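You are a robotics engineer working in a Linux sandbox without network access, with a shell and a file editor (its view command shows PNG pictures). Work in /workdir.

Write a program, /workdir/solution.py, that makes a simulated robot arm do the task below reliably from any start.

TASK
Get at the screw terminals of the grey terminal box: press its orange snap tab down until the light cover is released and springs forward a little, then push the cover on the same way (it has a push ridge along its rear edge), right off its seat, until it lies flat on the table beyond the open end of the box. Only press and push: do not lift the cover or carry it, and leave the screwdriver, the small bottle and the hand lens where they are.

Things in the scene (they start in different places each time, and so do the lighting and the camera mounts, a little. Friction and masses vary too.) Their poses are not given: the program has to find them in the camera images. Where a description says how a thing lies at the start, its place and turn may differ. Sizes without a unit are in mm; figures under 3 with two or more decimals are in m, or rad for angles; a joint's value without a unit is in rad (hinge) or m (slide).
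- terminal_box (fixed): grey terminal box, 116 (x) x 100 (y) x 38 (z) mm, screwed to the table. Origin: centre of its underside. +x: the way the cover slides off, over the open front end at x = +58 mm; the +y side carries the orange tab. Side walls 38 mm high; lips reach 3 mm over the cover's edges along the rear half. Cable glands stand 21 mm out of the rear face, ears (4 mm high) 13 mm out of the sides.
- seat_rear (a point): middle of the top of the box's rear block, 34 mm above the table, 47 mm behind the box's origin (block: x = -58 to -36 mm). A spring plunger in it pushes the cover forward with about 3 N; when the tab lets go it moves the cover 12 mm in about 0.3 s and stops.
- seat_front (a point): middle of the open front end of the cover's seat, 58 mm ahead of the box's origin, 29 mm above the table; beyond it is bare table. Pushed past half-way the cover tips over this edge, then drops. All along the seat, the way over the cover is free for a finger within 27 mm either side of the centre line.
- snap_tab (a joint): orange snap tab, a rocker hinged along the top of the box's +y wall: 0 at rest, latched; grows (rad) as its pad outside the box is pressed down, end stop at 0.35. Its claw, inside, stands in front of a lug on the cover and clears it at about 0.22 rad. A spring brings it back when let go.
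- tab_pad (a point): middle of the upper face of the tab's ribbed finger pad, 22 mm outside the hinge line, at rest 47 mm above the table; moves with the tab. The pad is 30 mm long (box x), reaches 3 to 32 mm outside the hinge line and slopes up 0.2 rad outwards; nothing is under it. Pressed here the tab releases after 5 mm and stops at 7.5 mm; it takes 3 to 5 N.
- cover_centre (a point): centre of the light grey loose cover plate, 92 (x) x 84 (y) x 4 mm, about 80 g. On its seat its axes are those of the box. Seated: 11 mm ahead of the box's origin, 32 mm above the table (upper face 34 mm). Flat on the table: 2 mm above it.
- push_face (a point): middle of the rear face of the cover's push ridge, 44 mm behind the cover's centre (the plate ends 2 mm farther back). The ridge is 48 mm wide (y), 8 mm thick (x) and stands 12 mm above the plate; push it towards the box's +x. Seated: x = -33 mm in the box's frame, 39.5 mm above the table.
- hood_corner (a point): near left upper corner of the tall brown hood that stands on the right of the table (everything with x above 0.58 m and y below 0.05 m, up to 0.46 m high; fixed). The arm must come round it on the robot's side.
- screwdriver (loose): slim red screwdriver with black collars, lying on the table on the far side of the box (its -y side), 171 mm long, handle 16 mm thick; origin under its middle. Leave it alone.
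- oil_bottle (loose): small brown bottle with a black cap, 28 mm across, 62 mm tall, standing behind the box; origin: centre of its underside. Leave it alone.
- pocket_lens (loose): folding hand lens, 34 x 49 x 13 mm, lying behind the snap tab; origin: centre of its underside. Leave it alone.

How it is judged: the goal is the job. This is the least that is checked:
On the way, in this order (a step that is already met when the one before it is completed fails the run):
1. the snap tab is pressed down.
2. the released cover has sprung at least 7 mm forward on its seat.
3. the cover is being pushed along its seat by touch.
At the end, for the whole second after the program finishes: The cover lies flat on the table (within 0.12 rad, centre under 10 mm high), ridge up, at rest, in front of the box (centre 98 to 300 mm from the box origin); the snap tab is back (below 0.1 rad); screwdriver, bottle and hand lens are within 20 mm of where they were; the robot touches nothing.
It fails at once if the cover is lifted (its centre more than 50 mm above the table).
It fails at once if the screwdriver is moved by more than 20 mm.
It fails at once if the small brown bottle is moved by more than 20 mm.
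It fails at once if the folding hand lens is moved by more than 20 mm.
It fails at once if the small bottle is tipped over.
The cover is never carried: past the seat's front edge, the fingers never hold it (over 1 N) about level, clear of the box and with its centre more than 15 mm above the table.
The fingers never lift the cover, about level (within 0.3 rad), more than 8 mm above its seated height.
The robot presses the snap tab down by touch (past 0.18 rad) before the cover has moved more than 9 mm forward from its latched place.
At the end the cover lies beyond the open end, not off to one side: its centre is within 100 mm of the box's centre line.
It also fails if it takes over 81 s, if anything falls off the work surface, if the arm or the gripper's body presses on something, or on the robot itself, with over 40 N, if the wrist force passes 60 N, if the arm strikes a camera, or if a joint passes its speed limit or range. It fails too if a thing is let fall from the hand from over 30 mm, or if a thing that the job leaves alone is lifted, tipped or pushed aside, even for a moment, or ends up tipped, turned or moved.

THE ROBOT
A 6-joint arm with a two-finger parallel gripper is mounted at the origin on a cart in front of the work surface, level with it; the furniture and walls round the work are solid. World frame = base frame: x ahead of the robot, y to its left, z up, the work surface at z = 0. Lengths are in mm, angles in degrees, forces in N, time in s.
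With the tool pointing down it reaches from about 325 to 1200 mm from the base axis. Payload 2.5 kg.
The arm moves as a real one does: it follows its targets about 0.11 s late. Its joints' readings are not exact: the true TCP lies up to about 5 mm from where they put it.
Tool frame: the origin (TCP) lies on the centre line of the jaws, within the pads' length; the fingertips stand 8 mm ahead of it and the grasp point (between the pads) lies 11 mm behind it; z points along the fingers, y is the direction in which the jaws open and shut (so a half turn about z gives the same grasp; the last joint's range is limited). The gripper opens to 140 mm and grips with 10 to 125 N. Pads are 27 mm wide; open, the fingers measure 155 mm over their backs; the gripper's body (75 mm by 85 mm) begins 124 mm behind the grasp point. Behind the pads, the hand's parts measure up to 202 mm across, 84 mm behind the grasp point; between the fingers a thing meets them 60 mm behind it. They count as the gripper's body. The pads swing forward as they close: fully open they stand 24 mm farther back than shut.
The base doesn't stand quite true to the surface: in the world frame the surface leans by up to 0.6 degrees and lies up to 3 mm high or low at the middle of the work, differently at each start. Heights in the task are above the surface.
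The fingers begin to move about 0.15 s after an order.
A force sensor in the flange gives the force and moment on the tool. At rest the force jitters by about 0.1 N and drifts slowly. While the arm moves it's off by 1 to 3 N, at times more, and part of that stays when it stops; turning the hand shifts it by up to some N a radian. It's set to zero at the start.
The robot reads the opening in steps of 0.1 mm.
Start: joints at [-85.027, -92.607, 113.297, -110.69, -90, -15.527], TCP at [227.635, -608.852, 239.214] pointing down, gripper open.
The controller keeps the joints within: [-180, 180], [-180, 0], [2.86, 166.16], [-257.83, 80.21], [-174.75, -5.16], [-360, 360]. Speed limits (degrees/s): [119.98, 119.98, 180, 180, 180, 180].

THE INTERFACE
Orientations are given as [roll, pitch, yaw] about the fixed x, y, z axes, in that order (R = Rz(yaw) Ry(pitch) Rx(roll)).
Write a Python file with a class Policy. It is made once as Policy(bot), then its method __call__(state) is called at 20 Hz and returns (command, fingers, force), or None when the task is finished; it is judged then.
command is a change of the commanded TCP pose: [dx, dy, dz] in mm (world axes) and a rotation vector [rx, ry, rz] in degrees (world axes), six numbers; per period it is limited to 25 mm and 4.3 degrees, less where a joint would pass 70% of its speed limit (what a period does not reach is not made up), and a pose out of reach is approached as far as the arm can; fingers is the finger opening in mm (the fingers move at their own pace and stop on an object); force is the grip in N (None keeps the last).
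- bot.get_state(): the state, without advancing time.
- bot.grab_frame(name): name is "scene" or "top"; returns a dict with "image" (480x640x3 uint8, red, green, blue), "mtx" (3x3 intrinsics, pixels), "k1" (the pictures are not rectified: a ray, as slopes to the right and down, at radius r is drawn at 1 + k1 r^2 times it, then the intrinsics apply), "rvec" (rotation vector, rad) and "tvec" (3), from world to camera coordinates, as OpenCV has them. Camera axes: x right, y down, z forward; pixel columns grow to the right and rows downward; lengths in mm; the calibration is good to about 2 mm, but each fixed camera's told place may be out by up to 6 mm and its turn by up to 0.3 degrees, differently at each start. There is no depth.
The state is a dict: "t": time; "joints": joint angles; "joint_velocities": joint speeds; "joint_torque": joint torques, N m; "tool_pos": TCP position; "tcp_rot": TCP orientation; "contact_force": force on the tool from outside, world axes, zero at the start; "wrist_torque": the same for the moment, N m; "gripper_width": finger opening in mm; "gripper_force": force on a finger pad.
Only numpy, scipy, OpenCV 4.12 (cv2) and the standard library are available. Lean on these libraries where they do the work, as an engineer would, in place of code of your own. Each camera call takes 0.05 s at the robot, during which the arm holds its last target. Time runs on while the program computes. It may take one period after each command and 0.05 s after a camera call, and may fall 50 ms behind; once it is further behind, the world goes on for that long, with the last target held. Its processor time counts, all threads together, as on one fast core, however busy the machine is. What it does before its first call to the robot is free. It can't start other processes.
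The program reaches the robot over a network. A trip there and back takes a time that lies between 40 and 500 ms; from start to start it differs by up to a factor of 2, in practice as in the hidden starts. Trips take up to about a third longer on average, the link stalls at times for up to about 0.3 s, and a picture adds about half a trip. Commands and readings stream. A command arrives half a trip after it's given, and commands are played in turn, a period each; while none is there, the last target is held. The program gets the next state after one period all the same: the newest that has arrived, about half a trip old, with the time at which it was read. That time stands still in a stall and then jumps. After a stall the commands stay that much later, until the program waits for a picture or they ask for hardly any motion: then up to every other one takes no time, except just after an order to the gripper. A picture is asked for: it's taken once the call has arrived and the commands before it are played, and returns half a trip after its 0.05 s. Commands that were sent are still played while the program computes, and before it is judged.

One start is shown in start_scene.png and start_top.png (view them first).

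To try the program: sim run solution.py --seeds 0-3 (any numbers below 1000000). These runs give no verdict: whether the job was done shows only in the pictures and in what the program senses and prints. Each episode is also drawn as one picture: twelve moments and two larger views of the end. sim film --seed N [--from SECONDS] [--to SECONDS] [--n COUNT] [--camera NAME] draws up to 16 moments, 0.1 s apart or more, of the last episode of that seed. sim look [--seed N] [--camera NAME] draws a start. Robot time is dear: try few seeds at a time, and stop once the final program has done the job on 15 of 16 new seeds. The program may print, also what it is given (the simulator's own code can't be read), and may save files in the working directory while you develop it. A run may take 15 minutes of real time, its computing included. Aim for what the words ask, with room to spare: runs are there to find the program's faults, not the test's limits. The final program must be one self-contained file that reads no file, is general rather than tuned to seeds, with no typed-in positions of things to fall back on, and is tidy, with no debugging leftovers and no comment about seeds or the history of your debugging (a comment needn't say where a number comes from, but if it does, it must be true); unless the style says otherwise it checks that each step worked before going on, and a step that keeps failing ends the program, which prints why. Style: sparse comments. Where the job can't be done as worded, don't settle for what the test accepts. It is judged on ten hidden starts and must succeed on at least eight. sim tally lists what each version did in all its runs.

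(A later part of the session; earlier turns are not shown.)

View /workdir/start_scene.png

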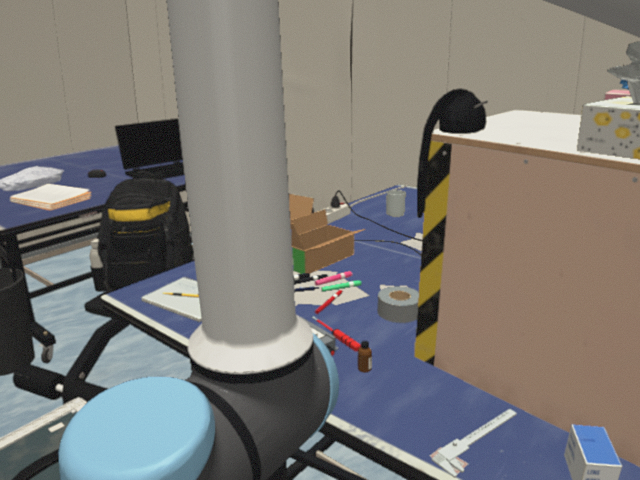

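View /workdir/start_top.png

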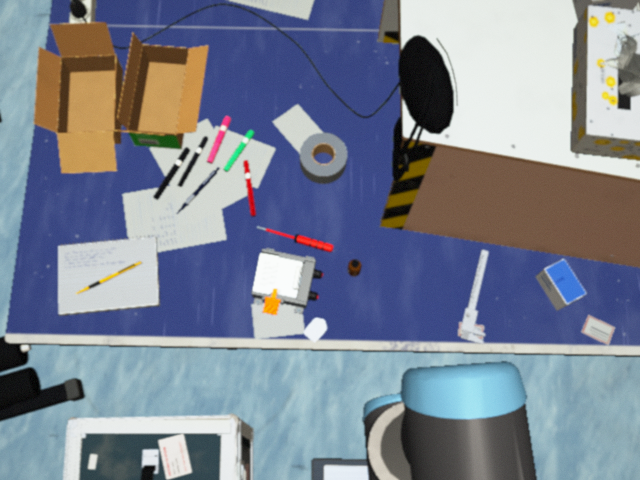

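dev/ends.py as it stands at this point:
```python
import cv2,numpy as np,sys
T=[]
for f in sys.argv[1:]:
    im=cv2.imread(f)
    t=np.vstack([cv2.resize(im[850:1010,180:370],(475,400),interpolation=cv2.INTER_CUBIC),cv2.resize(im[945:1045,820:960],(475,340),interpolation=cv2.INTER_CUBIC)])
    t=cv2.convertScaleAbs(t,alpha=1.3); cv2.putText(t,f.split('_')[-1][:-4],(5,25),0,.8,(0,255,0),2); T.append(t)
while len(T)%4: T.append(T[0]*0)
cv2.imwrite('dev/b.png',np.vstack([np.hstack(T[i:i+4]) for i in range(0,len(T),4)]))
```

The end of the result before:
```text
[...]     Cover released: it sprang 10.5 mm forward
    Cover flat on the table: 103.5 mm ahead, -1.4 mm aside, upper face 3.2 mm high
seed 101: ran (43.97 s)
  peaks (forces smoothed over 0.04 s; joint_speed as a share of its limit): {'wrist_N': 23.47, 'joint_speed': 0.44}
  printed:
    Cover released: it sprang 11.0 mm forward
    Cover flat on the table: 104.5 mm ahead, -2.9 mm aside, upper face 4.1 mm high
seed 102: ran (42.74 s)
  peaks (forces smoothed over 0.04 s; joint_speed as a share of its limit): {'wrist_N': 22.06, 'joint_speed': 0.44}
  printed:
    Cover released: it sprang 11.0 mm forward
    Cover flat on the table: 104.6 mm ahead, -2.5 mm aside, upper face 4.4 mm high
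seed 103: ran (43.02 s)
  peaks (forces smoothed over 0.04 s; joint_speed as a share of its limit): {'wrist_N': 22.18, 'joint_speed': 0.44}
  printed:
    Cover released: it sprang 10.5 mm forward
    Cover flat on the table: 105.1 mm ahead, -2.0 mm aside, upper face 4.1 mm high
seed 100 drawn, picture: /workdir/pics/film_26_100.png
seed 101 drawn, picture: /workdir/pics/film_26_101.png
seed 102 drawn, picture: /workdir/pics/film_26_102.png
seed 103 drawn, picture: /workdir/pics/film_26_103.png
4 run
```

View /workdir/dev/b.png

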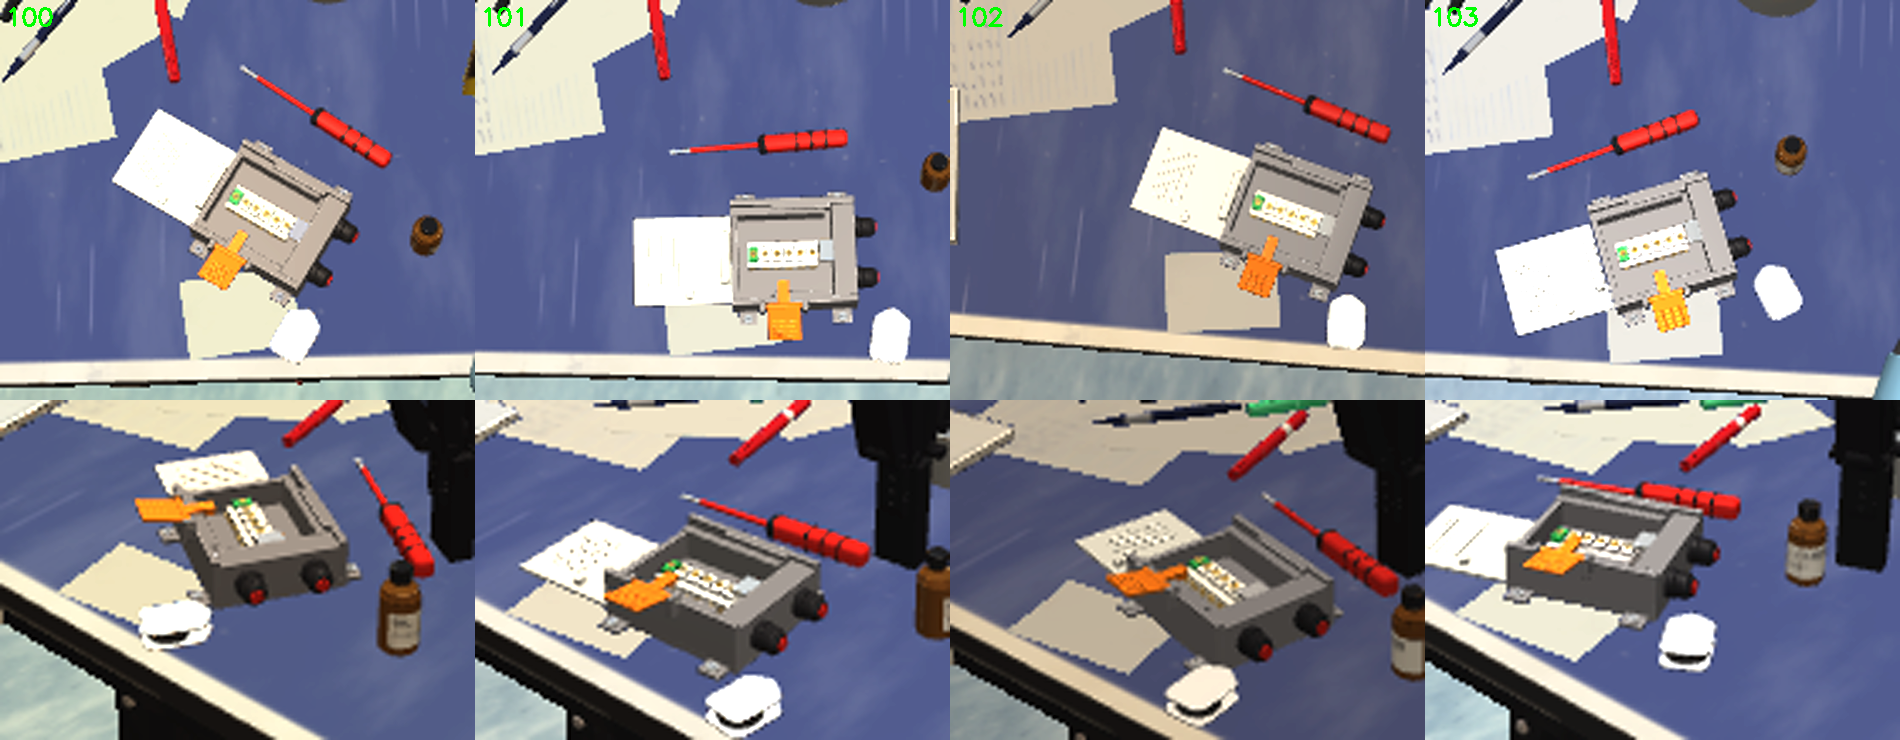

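```bash
cd /workdir; sim run solution.py --seeds 104-109 | grep -v drawn; sim run solution.py --seeds 110-115 | grep -v drawn; sim tally; python3 dev/ends.py $(for s in $(seq 104 115); do ls -t pics/film_*_$s.png | head -1; done); cat solution.py
```

View /workdir/dev/b.png

```text
seed 104: ran (42.85 s)
  peaks (forces smoothed over 0.04 s; joint_speed as a share of its limit): {'wrist_N': 18.78, 'joint_speed': 0.44}
  printed:
    Cover released: it sprang 11.0 mm forward
    Cover flat on the table: 104.3 mm ahead, -1.5 mm aside, upper face 3.6 mm high
seed 105: ran (43.6 s)
  peaks (forces smoothed over 0.04 s; joint_speed as a share of its limit): {'wrist_N': 19.64, 'joint_speed': 0.44}
  printed:
    Cover released: it sprang 11.5 mm forward
    Cover flat on the table: 104.3 mm ahead, -2.5 mm aside, upper face 3.4 mm high
seed 106: ran (43.62 s)
  peaks (forces smoothed over 0.04 s; joint_speed as a share of its limit): {'wrist_N': 22.76, 'joint_speed': 0.44}
  printed:
    Cover released: it sprang 11.0 mm forward
    Cover flat on the table: 104.5 mm ahead, -3.0 mm aside, upper face 4.9 mm high
seed 107: ran (46.51 s)
  peaks (forces smoothed over 0.04 s; joint_speed as a share of its limit): {'wrist_N': 24.29, 'joint_speed': 0.44}
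  printed:
    Cover released: it sprang 10.5 mm forward
    Cover flat on the table: 103.6 mm ahead, -2.0 mm aside, upper face 3.3 mm high
seed 108: ran (41.07 s)
  peaks (forces smoothed over 0.04 s; joint_speed as a share of its limit): {'wrist_N': 21.58, 'joint_speed': 0.44}
  printed:
    Cover released: it sprang 10.5 mm forward
    Cover flat on the table: 104.4 mm ahead, -3.2 mm aside, upper face 4.9 mm high
seed 109: ran (41.59 s)
  peaks (forces smoothed over 0.04 s; joint_speed as a share of its limit): {'wrist_N': 21.0, 'joint_speed': 0.44}
  printed:
    Cover released: it sprang 11.0 mm forward
    Cover flat on the table: 104.5 mm ahead, -2.0 mm aside, upper face 3.5 mm high
6 run
seed 110: ran (45.9 s)
  peaks (forces smoothed over 0.04 s; joint_speed as a share of its limit): {'wrist_N': 21.84, 'joint_speed': 0.44}
  printed:
    Cover released: it sprang 11.0 mm forward
    Cover flat on the table: 103.7 mm ahead, -2.5 mm aside, upper face 4.7 mm high
seed 111: ran (42.72 s)
  peaks (forces smoothed over 0.04 s; joint_speed as a share of its limit): {'wrist_N': 22.32, 'joint_speed': 0.44}
  printed:
    Cover released: it sprang 11.0 mm forward
    Cover flat on the table: 103.3 mm ahead, -2.4 mm aside, upper face 3.4 mm high
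seed 112: ran (45.03 s)
  peaks (forces smoothed over 0.04 s; joint_speed as a share of its limit): {'wrist_N': 21.86, 'joint_speed': 0.44}
  printed:
    Cover released: it sprang 10.5 mm forward
    Cover flat on the table: 104.1 mm ahead, -1.8 mm aside, upper face 4.4 mm high
seed 113: ran (40.49 s)
  peaks (forces smoothed over 0.04 s; joint_speed as a share of its limit): {'wrist_N': 21.3, 'joint_speed': 0.44}
  printed:
    Cover released: it sprang 11.5 mm forward
    Cover flat on the table: 104.6 mm ahead, -3.0 mm aside, upper face 4.1 mm high
seed 114: ran (43.79 s)
  peaks (forces smoothed over 0.04 s; joint_speed as a share of its limit): {'wrist_N': 21.99, 'joint_speed': 0.44}
  printed:
    Cover released: it sprang 11.0 mm forward
    Cover flat on the table: 104.0 mm ahead, -2.2 mm aside, upper face 3.5 mm high
seed 115: ran (44.67 s)
  peaks (forces smoothed over 0.04 s; joint_speed as a share of its limit): {'wrist_N': 22.06, 'joint_speed': 0.44}
  printed:
    Cover released: it sprang 10.5 mm forward
    Cover flat on the table: 103.9 mm ahead, -2.3 mm aside, upper face 3.3 mm high
6 run
version 1, dev/grab.py: 12 runs, on seeds 0-11; peak wrist force 0 N, highest fall 0 mm, largest shift of a thing to be left alone 1 mm
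version 2, dev/e1.py: 1 runs, on seeds 0; peak wrist force 49 N, highest fall 0 mm, largest shift of a thing to be left alone 0 mm
version 3, dev/w.py: 1 runs, on seeds 0; peak wrist force 21 N, highest fall 6 mm, largest shift of a thing to be left alone 0 mm
version 4, dev/w.py: 4 runs, on seeds 1-4; peak wrist force 22 N, highest fall 3 mm, largest shift of a thing to be left alone 1 mm
version 5, dev/w.py: 4 runs, on seeds 2-5; peak wrist force 22 N, highest fall 3 mm, largest shift of a thing to be left alone 1 mm
version 6, solution.py as it stands: 16 runs, on seeds 100-115; peak wrist force 24 N, highest fall 6 mm, largest shift of a thing to be left alone 1 mm
"""Opens the terminal box: presses its snap tab, then pushes the cover off its seat."""
from collections import deque

import cv2
import numpy as np
from scipy.optimize import minimize

DT = 0.05
GRIP = 40
PUSH_SPEED = 30.0
LAST_RETRY_TIME = 55.0
TIP = np.array([0.0, 0.0, 8.0])  # from the fingertips to the TCP, tool pointing down
LOOKOUT = np.array([430.0, 0.0, 150.0])  # the arm is out of the top camera's way here
PAST_HOOD = np.array([440.0, 170.0, 130.0])

# Places of the shut fingertips in the box frame.
PAD_X = 11.0
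PAD_EDGE_Y = 92.0  # against the pad's outer edge
PRESS_Y = 74.0
PAD_STOP_Z = 39.0  # on the pad at its end stop
REAR_BLOCK_Z = 34.0
PUSH_Z = 37.5  # low on the ridge, so that the tipping cover cannot rear up
PUSH_FROM_X = -59.0
PUSH_TO_X = 90.0
PLATE_X = 106.0
FLAT_BELOW_Z = 7.5
TRAVEL_Z = 100.0

BRIGHT = np.array([1, 1, 1]) / 3
ORANGE = np.array([1, 0, -1]) / 2
# Edges in the box frame: two ends, outward normal, and the colour that fades across the edge.
BOX_EDGES = [
    ((57, -36, 34), (57, 36, 34), (1, 0, 0), BRIGHT),
    ((-35, -36, 34), (-35, -27, 34), (-1, 0, 0), BRIGHT),
    ((-35, 27, 34), (-35, 36, 34), (-1, 0, 0), BRIGHT),
    ((24, -42, 34), (52, -42, 34), (0, -1, 0), BRIGHT),
    ((24, 42, 36), (52, 42, 36), (0, 1, 0), BRIGHT),
    ((-30, -39, 36), (12, -39, 36), (0, -1, 0), BRIGHT),
    ((-30, 39, 38), (0, 39, 38), (0, 1, 0), BRIGHT),
    ((-32, -50, 38), (26, -50, 38), (0, -1, 0), BRIGHT),
    ((-58, -44, 34), (-58, 44, 34), (-1, 0, 0), BRIGHT),
    ((-54, 50, 38), (-16, 50, 38), (0, 1, 0), BRIGHT),
    ((-4, 60, 44), (-4, 79, 48), (-1, 0, 0), ORANGE),
    ((26, 60, 44), (26, 79, 48), (1, 0, 0), ORANGE),
    ((0, 84, 48), (22, 84, 48), (0, 1, 0), ORANGE),
]
# The cover's edges in its own frame: on the seat, and on the table.
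SEATED_COVER_EDGES = [
    ((46, -36, 34), (46, 36, 34), (1, 0, 0), BRIGHT),
    ((-46, -36, 34), (-46, -27, 34), (-1, 0, 0), BRIGHT),
    ((-46, 27, 34), (-46, 36, 34), (-1, 0, 0), BRIGHT),
]
LYING_COVER_EDGES = [
    ((46, -38, 4), (46, 38, 4), (1, 0, 0), BRIGHT),
    ((-36, -42, 4), (42, -42, 4), (0, -1, 0), BRIGHT),
    ((-36, 42, 4), (42, 42, 4), (0, 1, 0), BRIGHT),
]
SEATED_X = 11.0
TAB_BLOB = np.array([11.0, 67.0, 47.0])  # middle of the orange patch, in the box frame


class Failure(Exception):
    pass


def place(pose, pts):
    """Points of a frame at pose (x, y, yaw), in the parent frame."""
    c, s = np.cos(pose[2]), np.sin(pose[2])
    turn = np.array([[c, s, 0], [-s, c, 0], [0, 0, 1]])
    return np.asarray(pts, float) @ turn + [pose[0], pose[1], 0]


def locate(pose, point):
    """The inverse of place."""
    return place((0, 0, -pose[2]), np.asarray(point, float) - [pose[0], pose[1], 0])


class View:
    def __init__(self, frame):
        self.rgb = frame["image"]
        self.img = self.rgb.astype(np.float32)
        self.mtx = np.asarray(frame["mtx"], float)
        self.dist = np.array([frame["k1"], 0.0, 0.0, 0.0])
        self.rot = cv2.Rodrigues(np.asarray(frame["rvec"], float))[0]
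        self.tvec = np.asarray(frame["tvec"], float).ravel()
        self.eye = -self.rot.T @ self.tvec

    def sample(self, pts):
        cam = pts @ self.rot.T + self.tvec
        ray = cam[..., :2] / cam[..., 2:]
        ray = ray * (1 + self.dist[0] * (ray ** 2).sum(-1, keepdims=True))
        px = (ray @ self.mtx[:2, :2].T + self.mtx[:2, 2]).astype(np.float32)
        colours = cv2.remap(self.img, px.reshape(-1, pts.shape[-2], 2), None, cv2.INTER_LINEAR,
                            borderMode=cv2.BORDER_REPLICATE)
        return colours.reshape(pts.shape)

    def on_plane(self, pixel, z):
        ray = cv2.undistortPoints(np.array([[pixel]], float), self.mtx, self.dist).ravel()
        ray = self.rot.T @ np.append(ray, 1.0)
        return self.eye + ray * (z - self.eye[2]) / ray[2]


class Outline:
    """A flat pose is scored by the contrast across a set of model edges."""

    def __init__(self, edges):
        rows = [(p, normal, colour) for a, b, normal, colour in edges
                for p in np.linspace(a, b, int(np.linalg.norm(np.subtract(a, b)) / 3) + 1)]
        pts, normals, self.colours = (np.array(col, float) for col in zip(*rows))
        self.pairs = np.array([pts - 2 * normals, pts + 2 * normals])

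    def contrast(self, view, pose):
        inner, outer = view.sample(place(pose, self.pairs))
        return ((inner - outer) * self.colours).sum(1)

    def cost(self, pose, view):
        return -np.sqrt(np.maximum(self.contrast(view, pose), 0) + 4).mean()

    def fit(self, view, guesses):
        """The best pose, and the share of the outline that is seen there."""
        guess = np.array(min(guesses, key=lambda pose: self.cost(pose, view)))
        simplex = guess + np.vstack([np.zeros(3), np.diag([2, 2, 0.03])])
        pose = minimize(self.cost, guess, args=(view,), method="Nelder-Mead",
                        options=dict(initial_simplex=simplex, xatol=0.01, fatol=1e-3)).x
        return pose, (self.contrast(view, pose) > 12).mean()


def find_box(view):
    mask = cv2.inRange(cv2.cvtColor(view.rgb, cv2.COLOR_RGB2HSV), (6, 160, 130), (26, 255, 255))
    mask = cv2.morphologyEx(mask, cv2.MORPH_OPEN, np.ones((5, 5), np.uint8))
    _, _, stats, centres = cv2.connectedComponentsWithStats(mask)
    guesses = []
    for area, centre in zip(stats[1:, cv2.CC_STAT_AREA], centres[1:]):
        if 100 < area < 450:
            tab = view.on_plane(centre, TAB_BLOB[2])
            guesses += [(*(tab - place((0, 0, yaw), TAB_BLOB))[:2], yaw)
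                        for yaw in np.radians(np.arange(-180, 180, 3))]
    if not guesses:
        return None
    pose, seen = Outline(BOX_EDGES).fit(view, guesses)
    return pose if seen > 0.75 else None


def cover_slide(view, box):
    """How far the cover has moved along its seat, or None if it is not seen there."""
    ends = Outline(SEATED_COVER_EDGES)
    poses = {s: (*place(box, (SEATED_X + s, 0, 0))[:2], box[2]) for s in np.arange(-3, 45, 0.5)}
    slide = min(poses, key=lambda s: ends.cost(poses[s], view))
    return slide if (ends.contrast(view, poses[slide]) > 12).mean() > 0.6 else None


def cover_on_table(view, box):
    """The cover's centre in the box frame, or None if it is not seen in front of the box."""
    guesses = [(*place(box, (x, y, 0))[:2], box[2] + turn)
               for x in range(90, 150, 3) for y in range(-18, 19, 3)
               for turn in np.radians(np.arange(-12, 13, 4))]
    pose, seen = Outline(LYING_COVER_EDGES).fit(view, guesses)
    centre = locate(box, (*pose[:2], 0))
    return centre if seen > 0.6 and centre[0] > 100 else None


class Policy:
    def __init__(self, bot):
        self.bot = bot
        self.state = bot.get_state()
        self.target = np.array(self.state["tool_pos"], float)
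        self.yaw = float(self.state["tcp_rot"][2])
        self.forces = deque(maxlen=6)
        self.box = None
        self.offset = np.zeros(3)  # camera-to-arm error in the box frame, found by touch
        self.steps = self.job()

    def __call__(self, state):
        self.state = state
        self.forces.append(np.array(state["contact_force"], float))
        try:
            command = next(self.steps, None)
        except Failure as why:
            print("Stopped:", why)
            return None
        return None if command is None else (command, 0.0, GRIP)

    def at(self, x, y, z):
        return place(self.box, np.array([x, y, z]) + self.offset) + TIP

    def tips(self):
        return locate(self.box, self.state["tool_pos"] - TIP) - self.offset

    def step(self, target, yaw=None):
        yaw = self.yaw if yaw is None else yaw
        command = [*(target - self.target), 0.0, 0.0, yaw - self.yaw]
        self.target, self.yaw = target, yaw
        return command

    def move(self, goal, speed, yaw=None):
        start, yaw0 = self.target, self.yaw
        turn = 0.0 if yaw is None else yaw - yaw0
        seconds = 1.5 * max(np.linalg.norm(goal - start) / speed, abs(turn) / 75, 0.2)
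        for u in np.linspace(0, 1, int(seconds / DT) + 2)[1:]:
            u = u * u * (3 - 2 * u)
            yield self.step(start + u * (goal - start), yaw0 + u * turn)

    def settle(self, dwell=0.0):
        for _ in range(60):
            if np.linalg.norm(self.target - self.state["tool_pos"]) < 0.5:
                break
            yield self.step(self.target)
        else:
            raise Failure("the arm does not reach its target")
        for _ in range(round(dwell / DT)):
            yield self.step(self.target)

    def feel(self, direction, reach, force, lead):
        """Creeps until the force is met, and returns where the tips are then (None if never).

        The target is never more than lead ahead of the last reading, which bounds the
        force however late the readings come.
        """
        yield from self.settle(0.3)
        way = place((0, 0, self.box[2]), direction)
        start, zero = self.target, np.mean(self.forces, axis=0)
        while (self.target - start) @ way < reach:
            if (zero - self.forces[-1]) @ way > force:
                touch = self.tips()
                yield self.step(self.state["tool_pos"] - 0.5 * way)
                return touch
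            room = lead - (self.target - self.state["tool_pos"]) @ way
            yield self.step(self.target + way * np.clip(room, 0.01, lead / 6))
        return None

    def look(self, find):
        for _ in range(3):
            found = find(View(self.bot.grab_frame("top")))
            if found is not None:
                return found
        return None

    def approach(self, x, y, z):
        yield from self.move(PAST_HOOD, 400)
        yield from self.move(self.at(x, y, TRAVEL_Z), 350)
        yield from self.move(self.at(x, y, z), 120)

    def withdraw(self):
        yield from self.move(np.append(self.target[:2], TRAVEL_Z + TIP[2]), 200)
        yield from self.move(PAST_HOOD, 350)
        yield from self.move(LOOKOUT, 400)
        yield from self.settle()

    def press_tab(self, force):
        """Feels for the pad's outer edge, then presses the pad to its end stop."""
        self.offset[:] = 0
        yield from self.approach(PAD_X, PAD_EDGE_Y + 21, 34)
        edge = yield from self.feel((0, -1, 0), reach=42, force=4.5, lead=2.0)
        if edge is None:
            return False
        self.offset[1] = edge[1] - PAD_EDGE_Y
        yield from self.move(self.at(PAD_X, PAD_EDGE_Y + 5, 34), 60)
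        yield from self.move(self.at(PAD_X, PAD_EDGE_Y + 5, 59), 100)
        yield from self.move(self.at(PAD_X, PRESS_Y, 59), 100)
        stop = yield from self.feel((0, 0, -1), reach=31, force=force, lead=1.0)
        if stop is None:
            return False
        self.offset[2] = stop[2] - PAD_STOP_Z
        yield from self.move(self.at(PAD_X, PRESS_Y, 52), 25)
        return True

    def push_cover(self):
        """Pushes the ridge along the seat and past its edge; False if something blocks the way."""
        yield from self.approach(PUSH_FROM_X, 0, PUSH_Z + 5)
        block = yield from self.feel((0, 0, -1), reach=5, force=5, lead=1.2)
        if block is not None:
            self.offset[2] += block[2] - REAR_BLOCK_Z
        yield from self.move(self.at(PUSH_FROM_X, 0, PUSH_Z), 20)
        yield from self.settle()
        zero = np.mean(self.forces, axis=0)
        for x in np.arange(PUSH_FROM_X, PUSH_TO_X, PUSH_SPEED * DT):
            if np.linalg.norm(self.forces[-1] - zero) > 12:
                back = self.at(self.tips()[0] - 3, 0, PUSH_Z)
                yield self.step(self.target + (back - self.target) / 2)
                yield self.step(back)
                return False
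            yield self.step(self.at(x, 0, PUSH_Z))
        return True

    def touch_plate(self):
        """The plate's height if it lies flat, else None. The slant eases a leaning cover forward."""
        yield from self.move(self.at(PLATE_X, 0, PUSH_Z), 60)
        yield from self.move(self.at(PLATE_X, 0, 27), 60)
        for force in (4, 9, 9):
            touch = yield from self.feel((0.28, 0, -0.96), reach=30, force=force, lead=1.1)
            if touch is None:
                break
            if touch[2] < FLAT_BELOW_Z:
                return touch[2]
        return None

    def release_cover(self):
        for force in (11, 16):
            pressed = yield from self.press_tab(force)
            yield from self.withdraw()
            slide = self.look(lambda view: cover_slide(view, self.box))
            if pressed and slide is not None and slide >= 7:
                print(f"Cover released: it sprang {slide:.1f} mm forward")
                return
        raise Failure("the cover is not seen to spring forward" if pressed
                      else "the snap tab is not found by touch")

    def remove_cover(self):
        for _ in range(2):
            pushed = yield from self.push_cover()
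            height = (yield from self.touch_plate()) if pushed else None
            yield from self.withdraw()
            centre = self.look(lambda view: cover_on_table(view, self.box))
            if height is not None and centre is not None:
                print(f"Cover flat on the table: {centre[0]:.1f} mm ahead, "
                      f"{centre[1]:.1f} mm aside, upper face {height:.1f} mm high")
                return
            if self.state["t"] > LAST_RETRY_TIME:
                break
        raise Failure("the cover is not found lying flat in front of the box" if pushed
                      else "the push is blocked")

    def job(self):
        self.box = self.look(find_box)
        if self.box is None:
            raise Failure("the terminal box is not seen")
        # The jaws' axis goes across the box; either half turn will do.
        yield from self.move(LOOKOUT, 450, yaw=(np.degrees(self.box[2]) + 30) % 180 - 30)
        yield from self.release_cover()
        yield from self.remove_cover()
```

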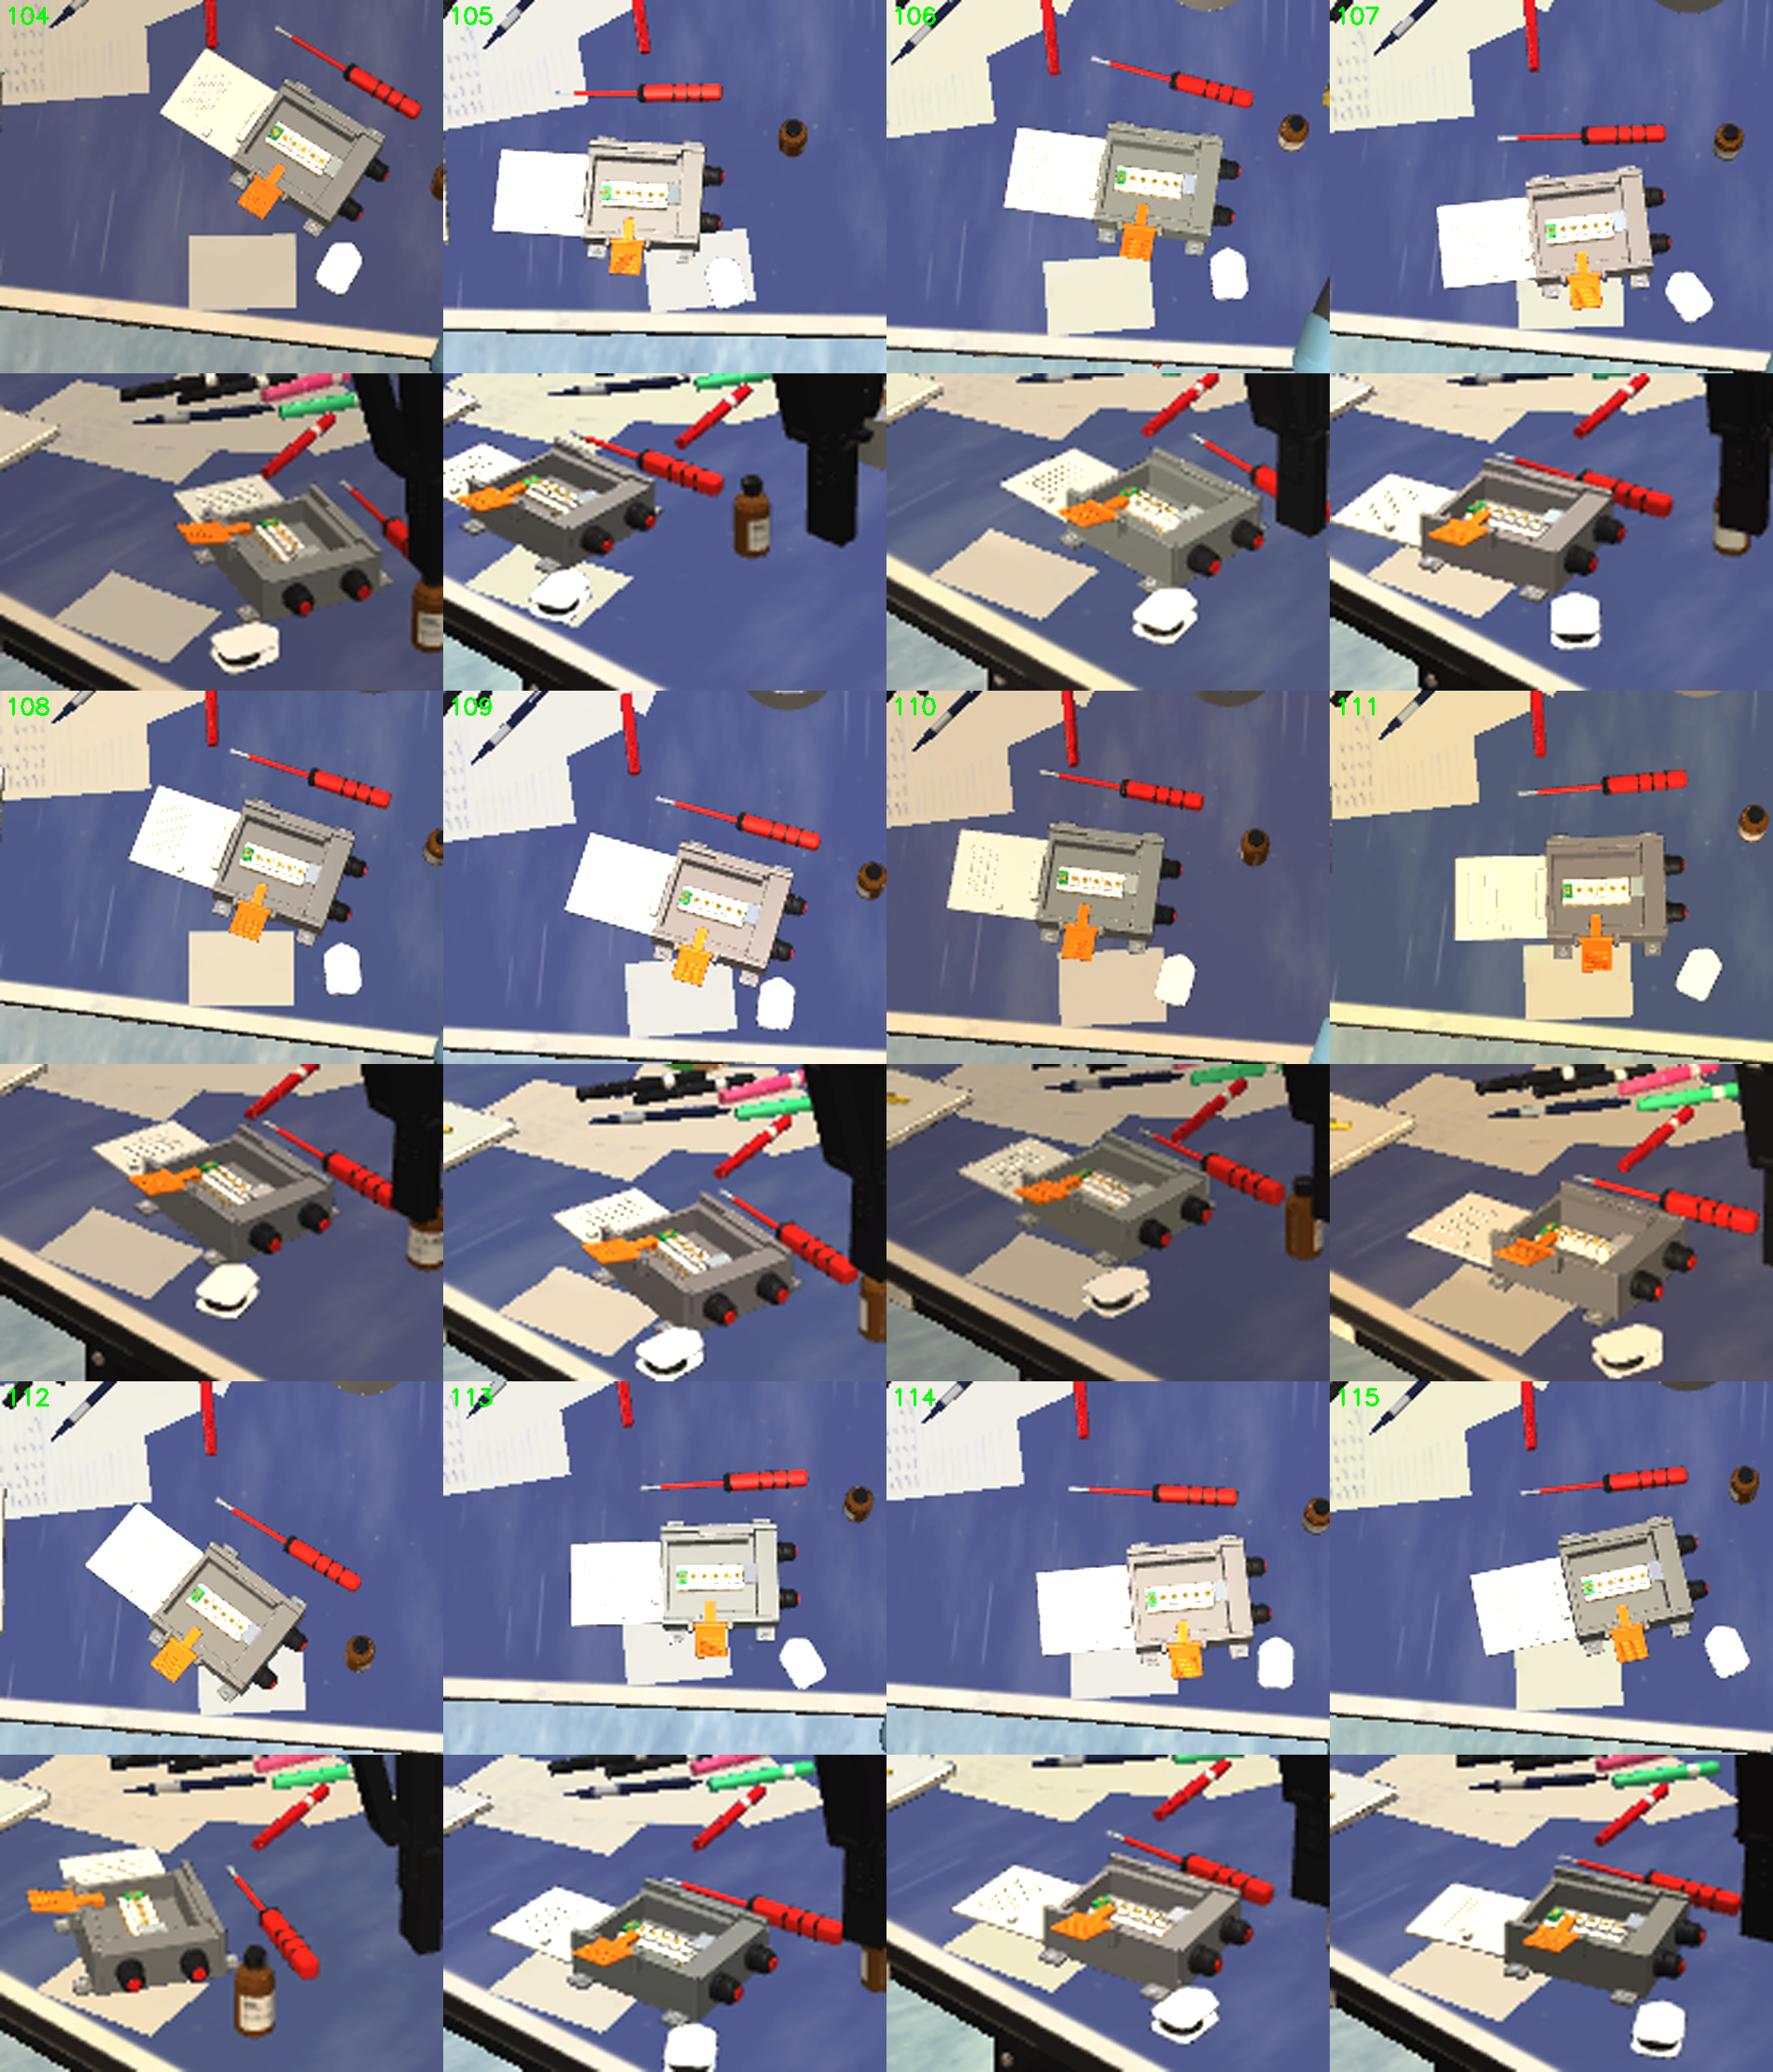

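```bash
cd /workdir; sim look --seed 112 --camera top; cp $(ls -t pics/film_*_112.png | head -1) dev/end112.png; cp $(ls -t pics/*.png | head -1) dev/start112.png; python3 -c "
import cv2,numpy as np
a=cv2.resize(cv2.imread('dev/start112.png'),(900,675));b=cv2.resize(cv2.imread('dev/end112.png')[675:,:600],(900,675))
cv2.imwrite('dev/a.png',np.hstack([a,b]))"
```

View /workdir/dev/a.png

```text
picture: /workdir/pics/look_1.png
```

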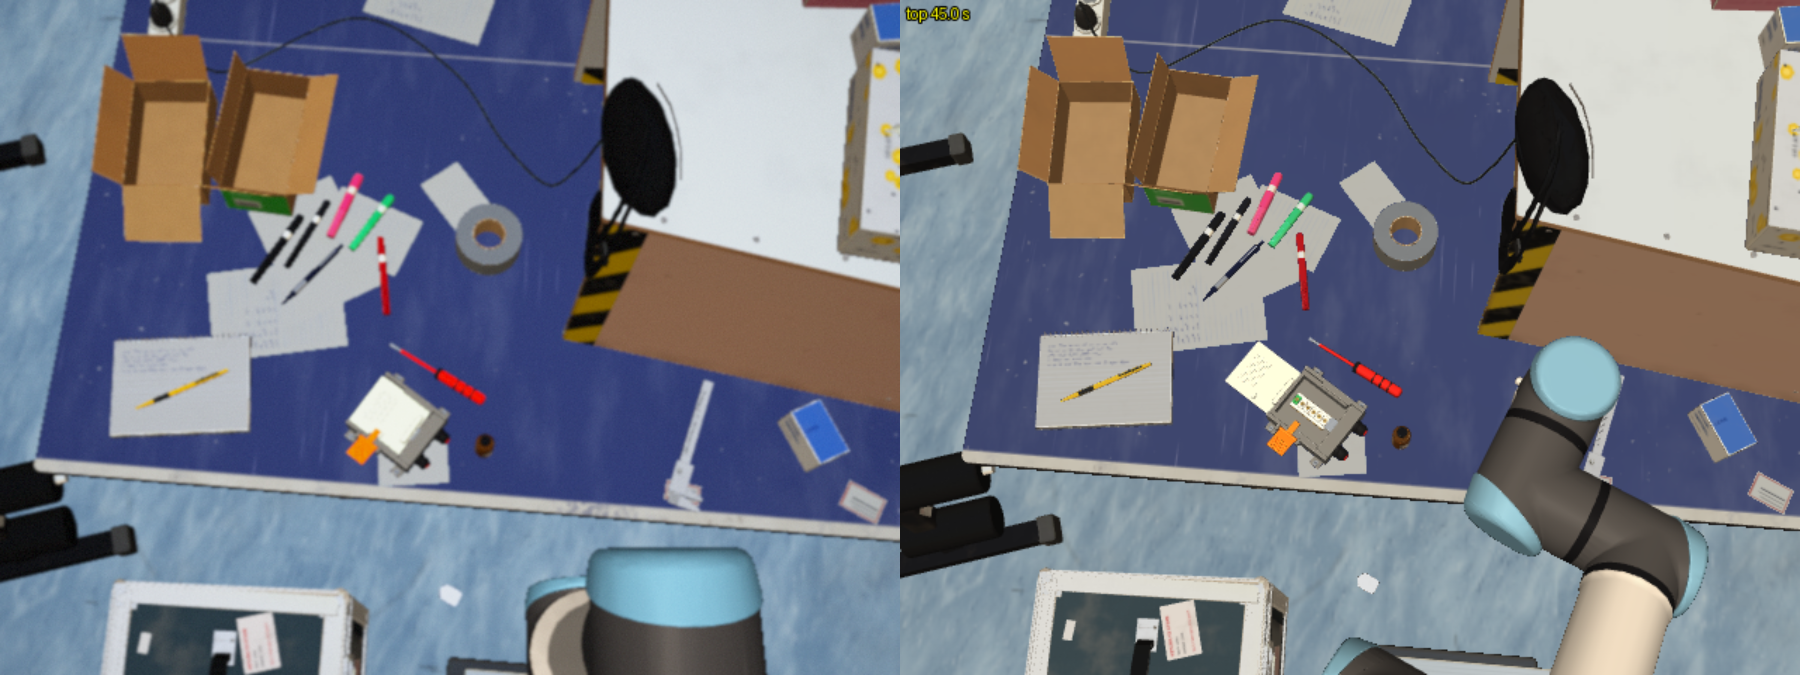

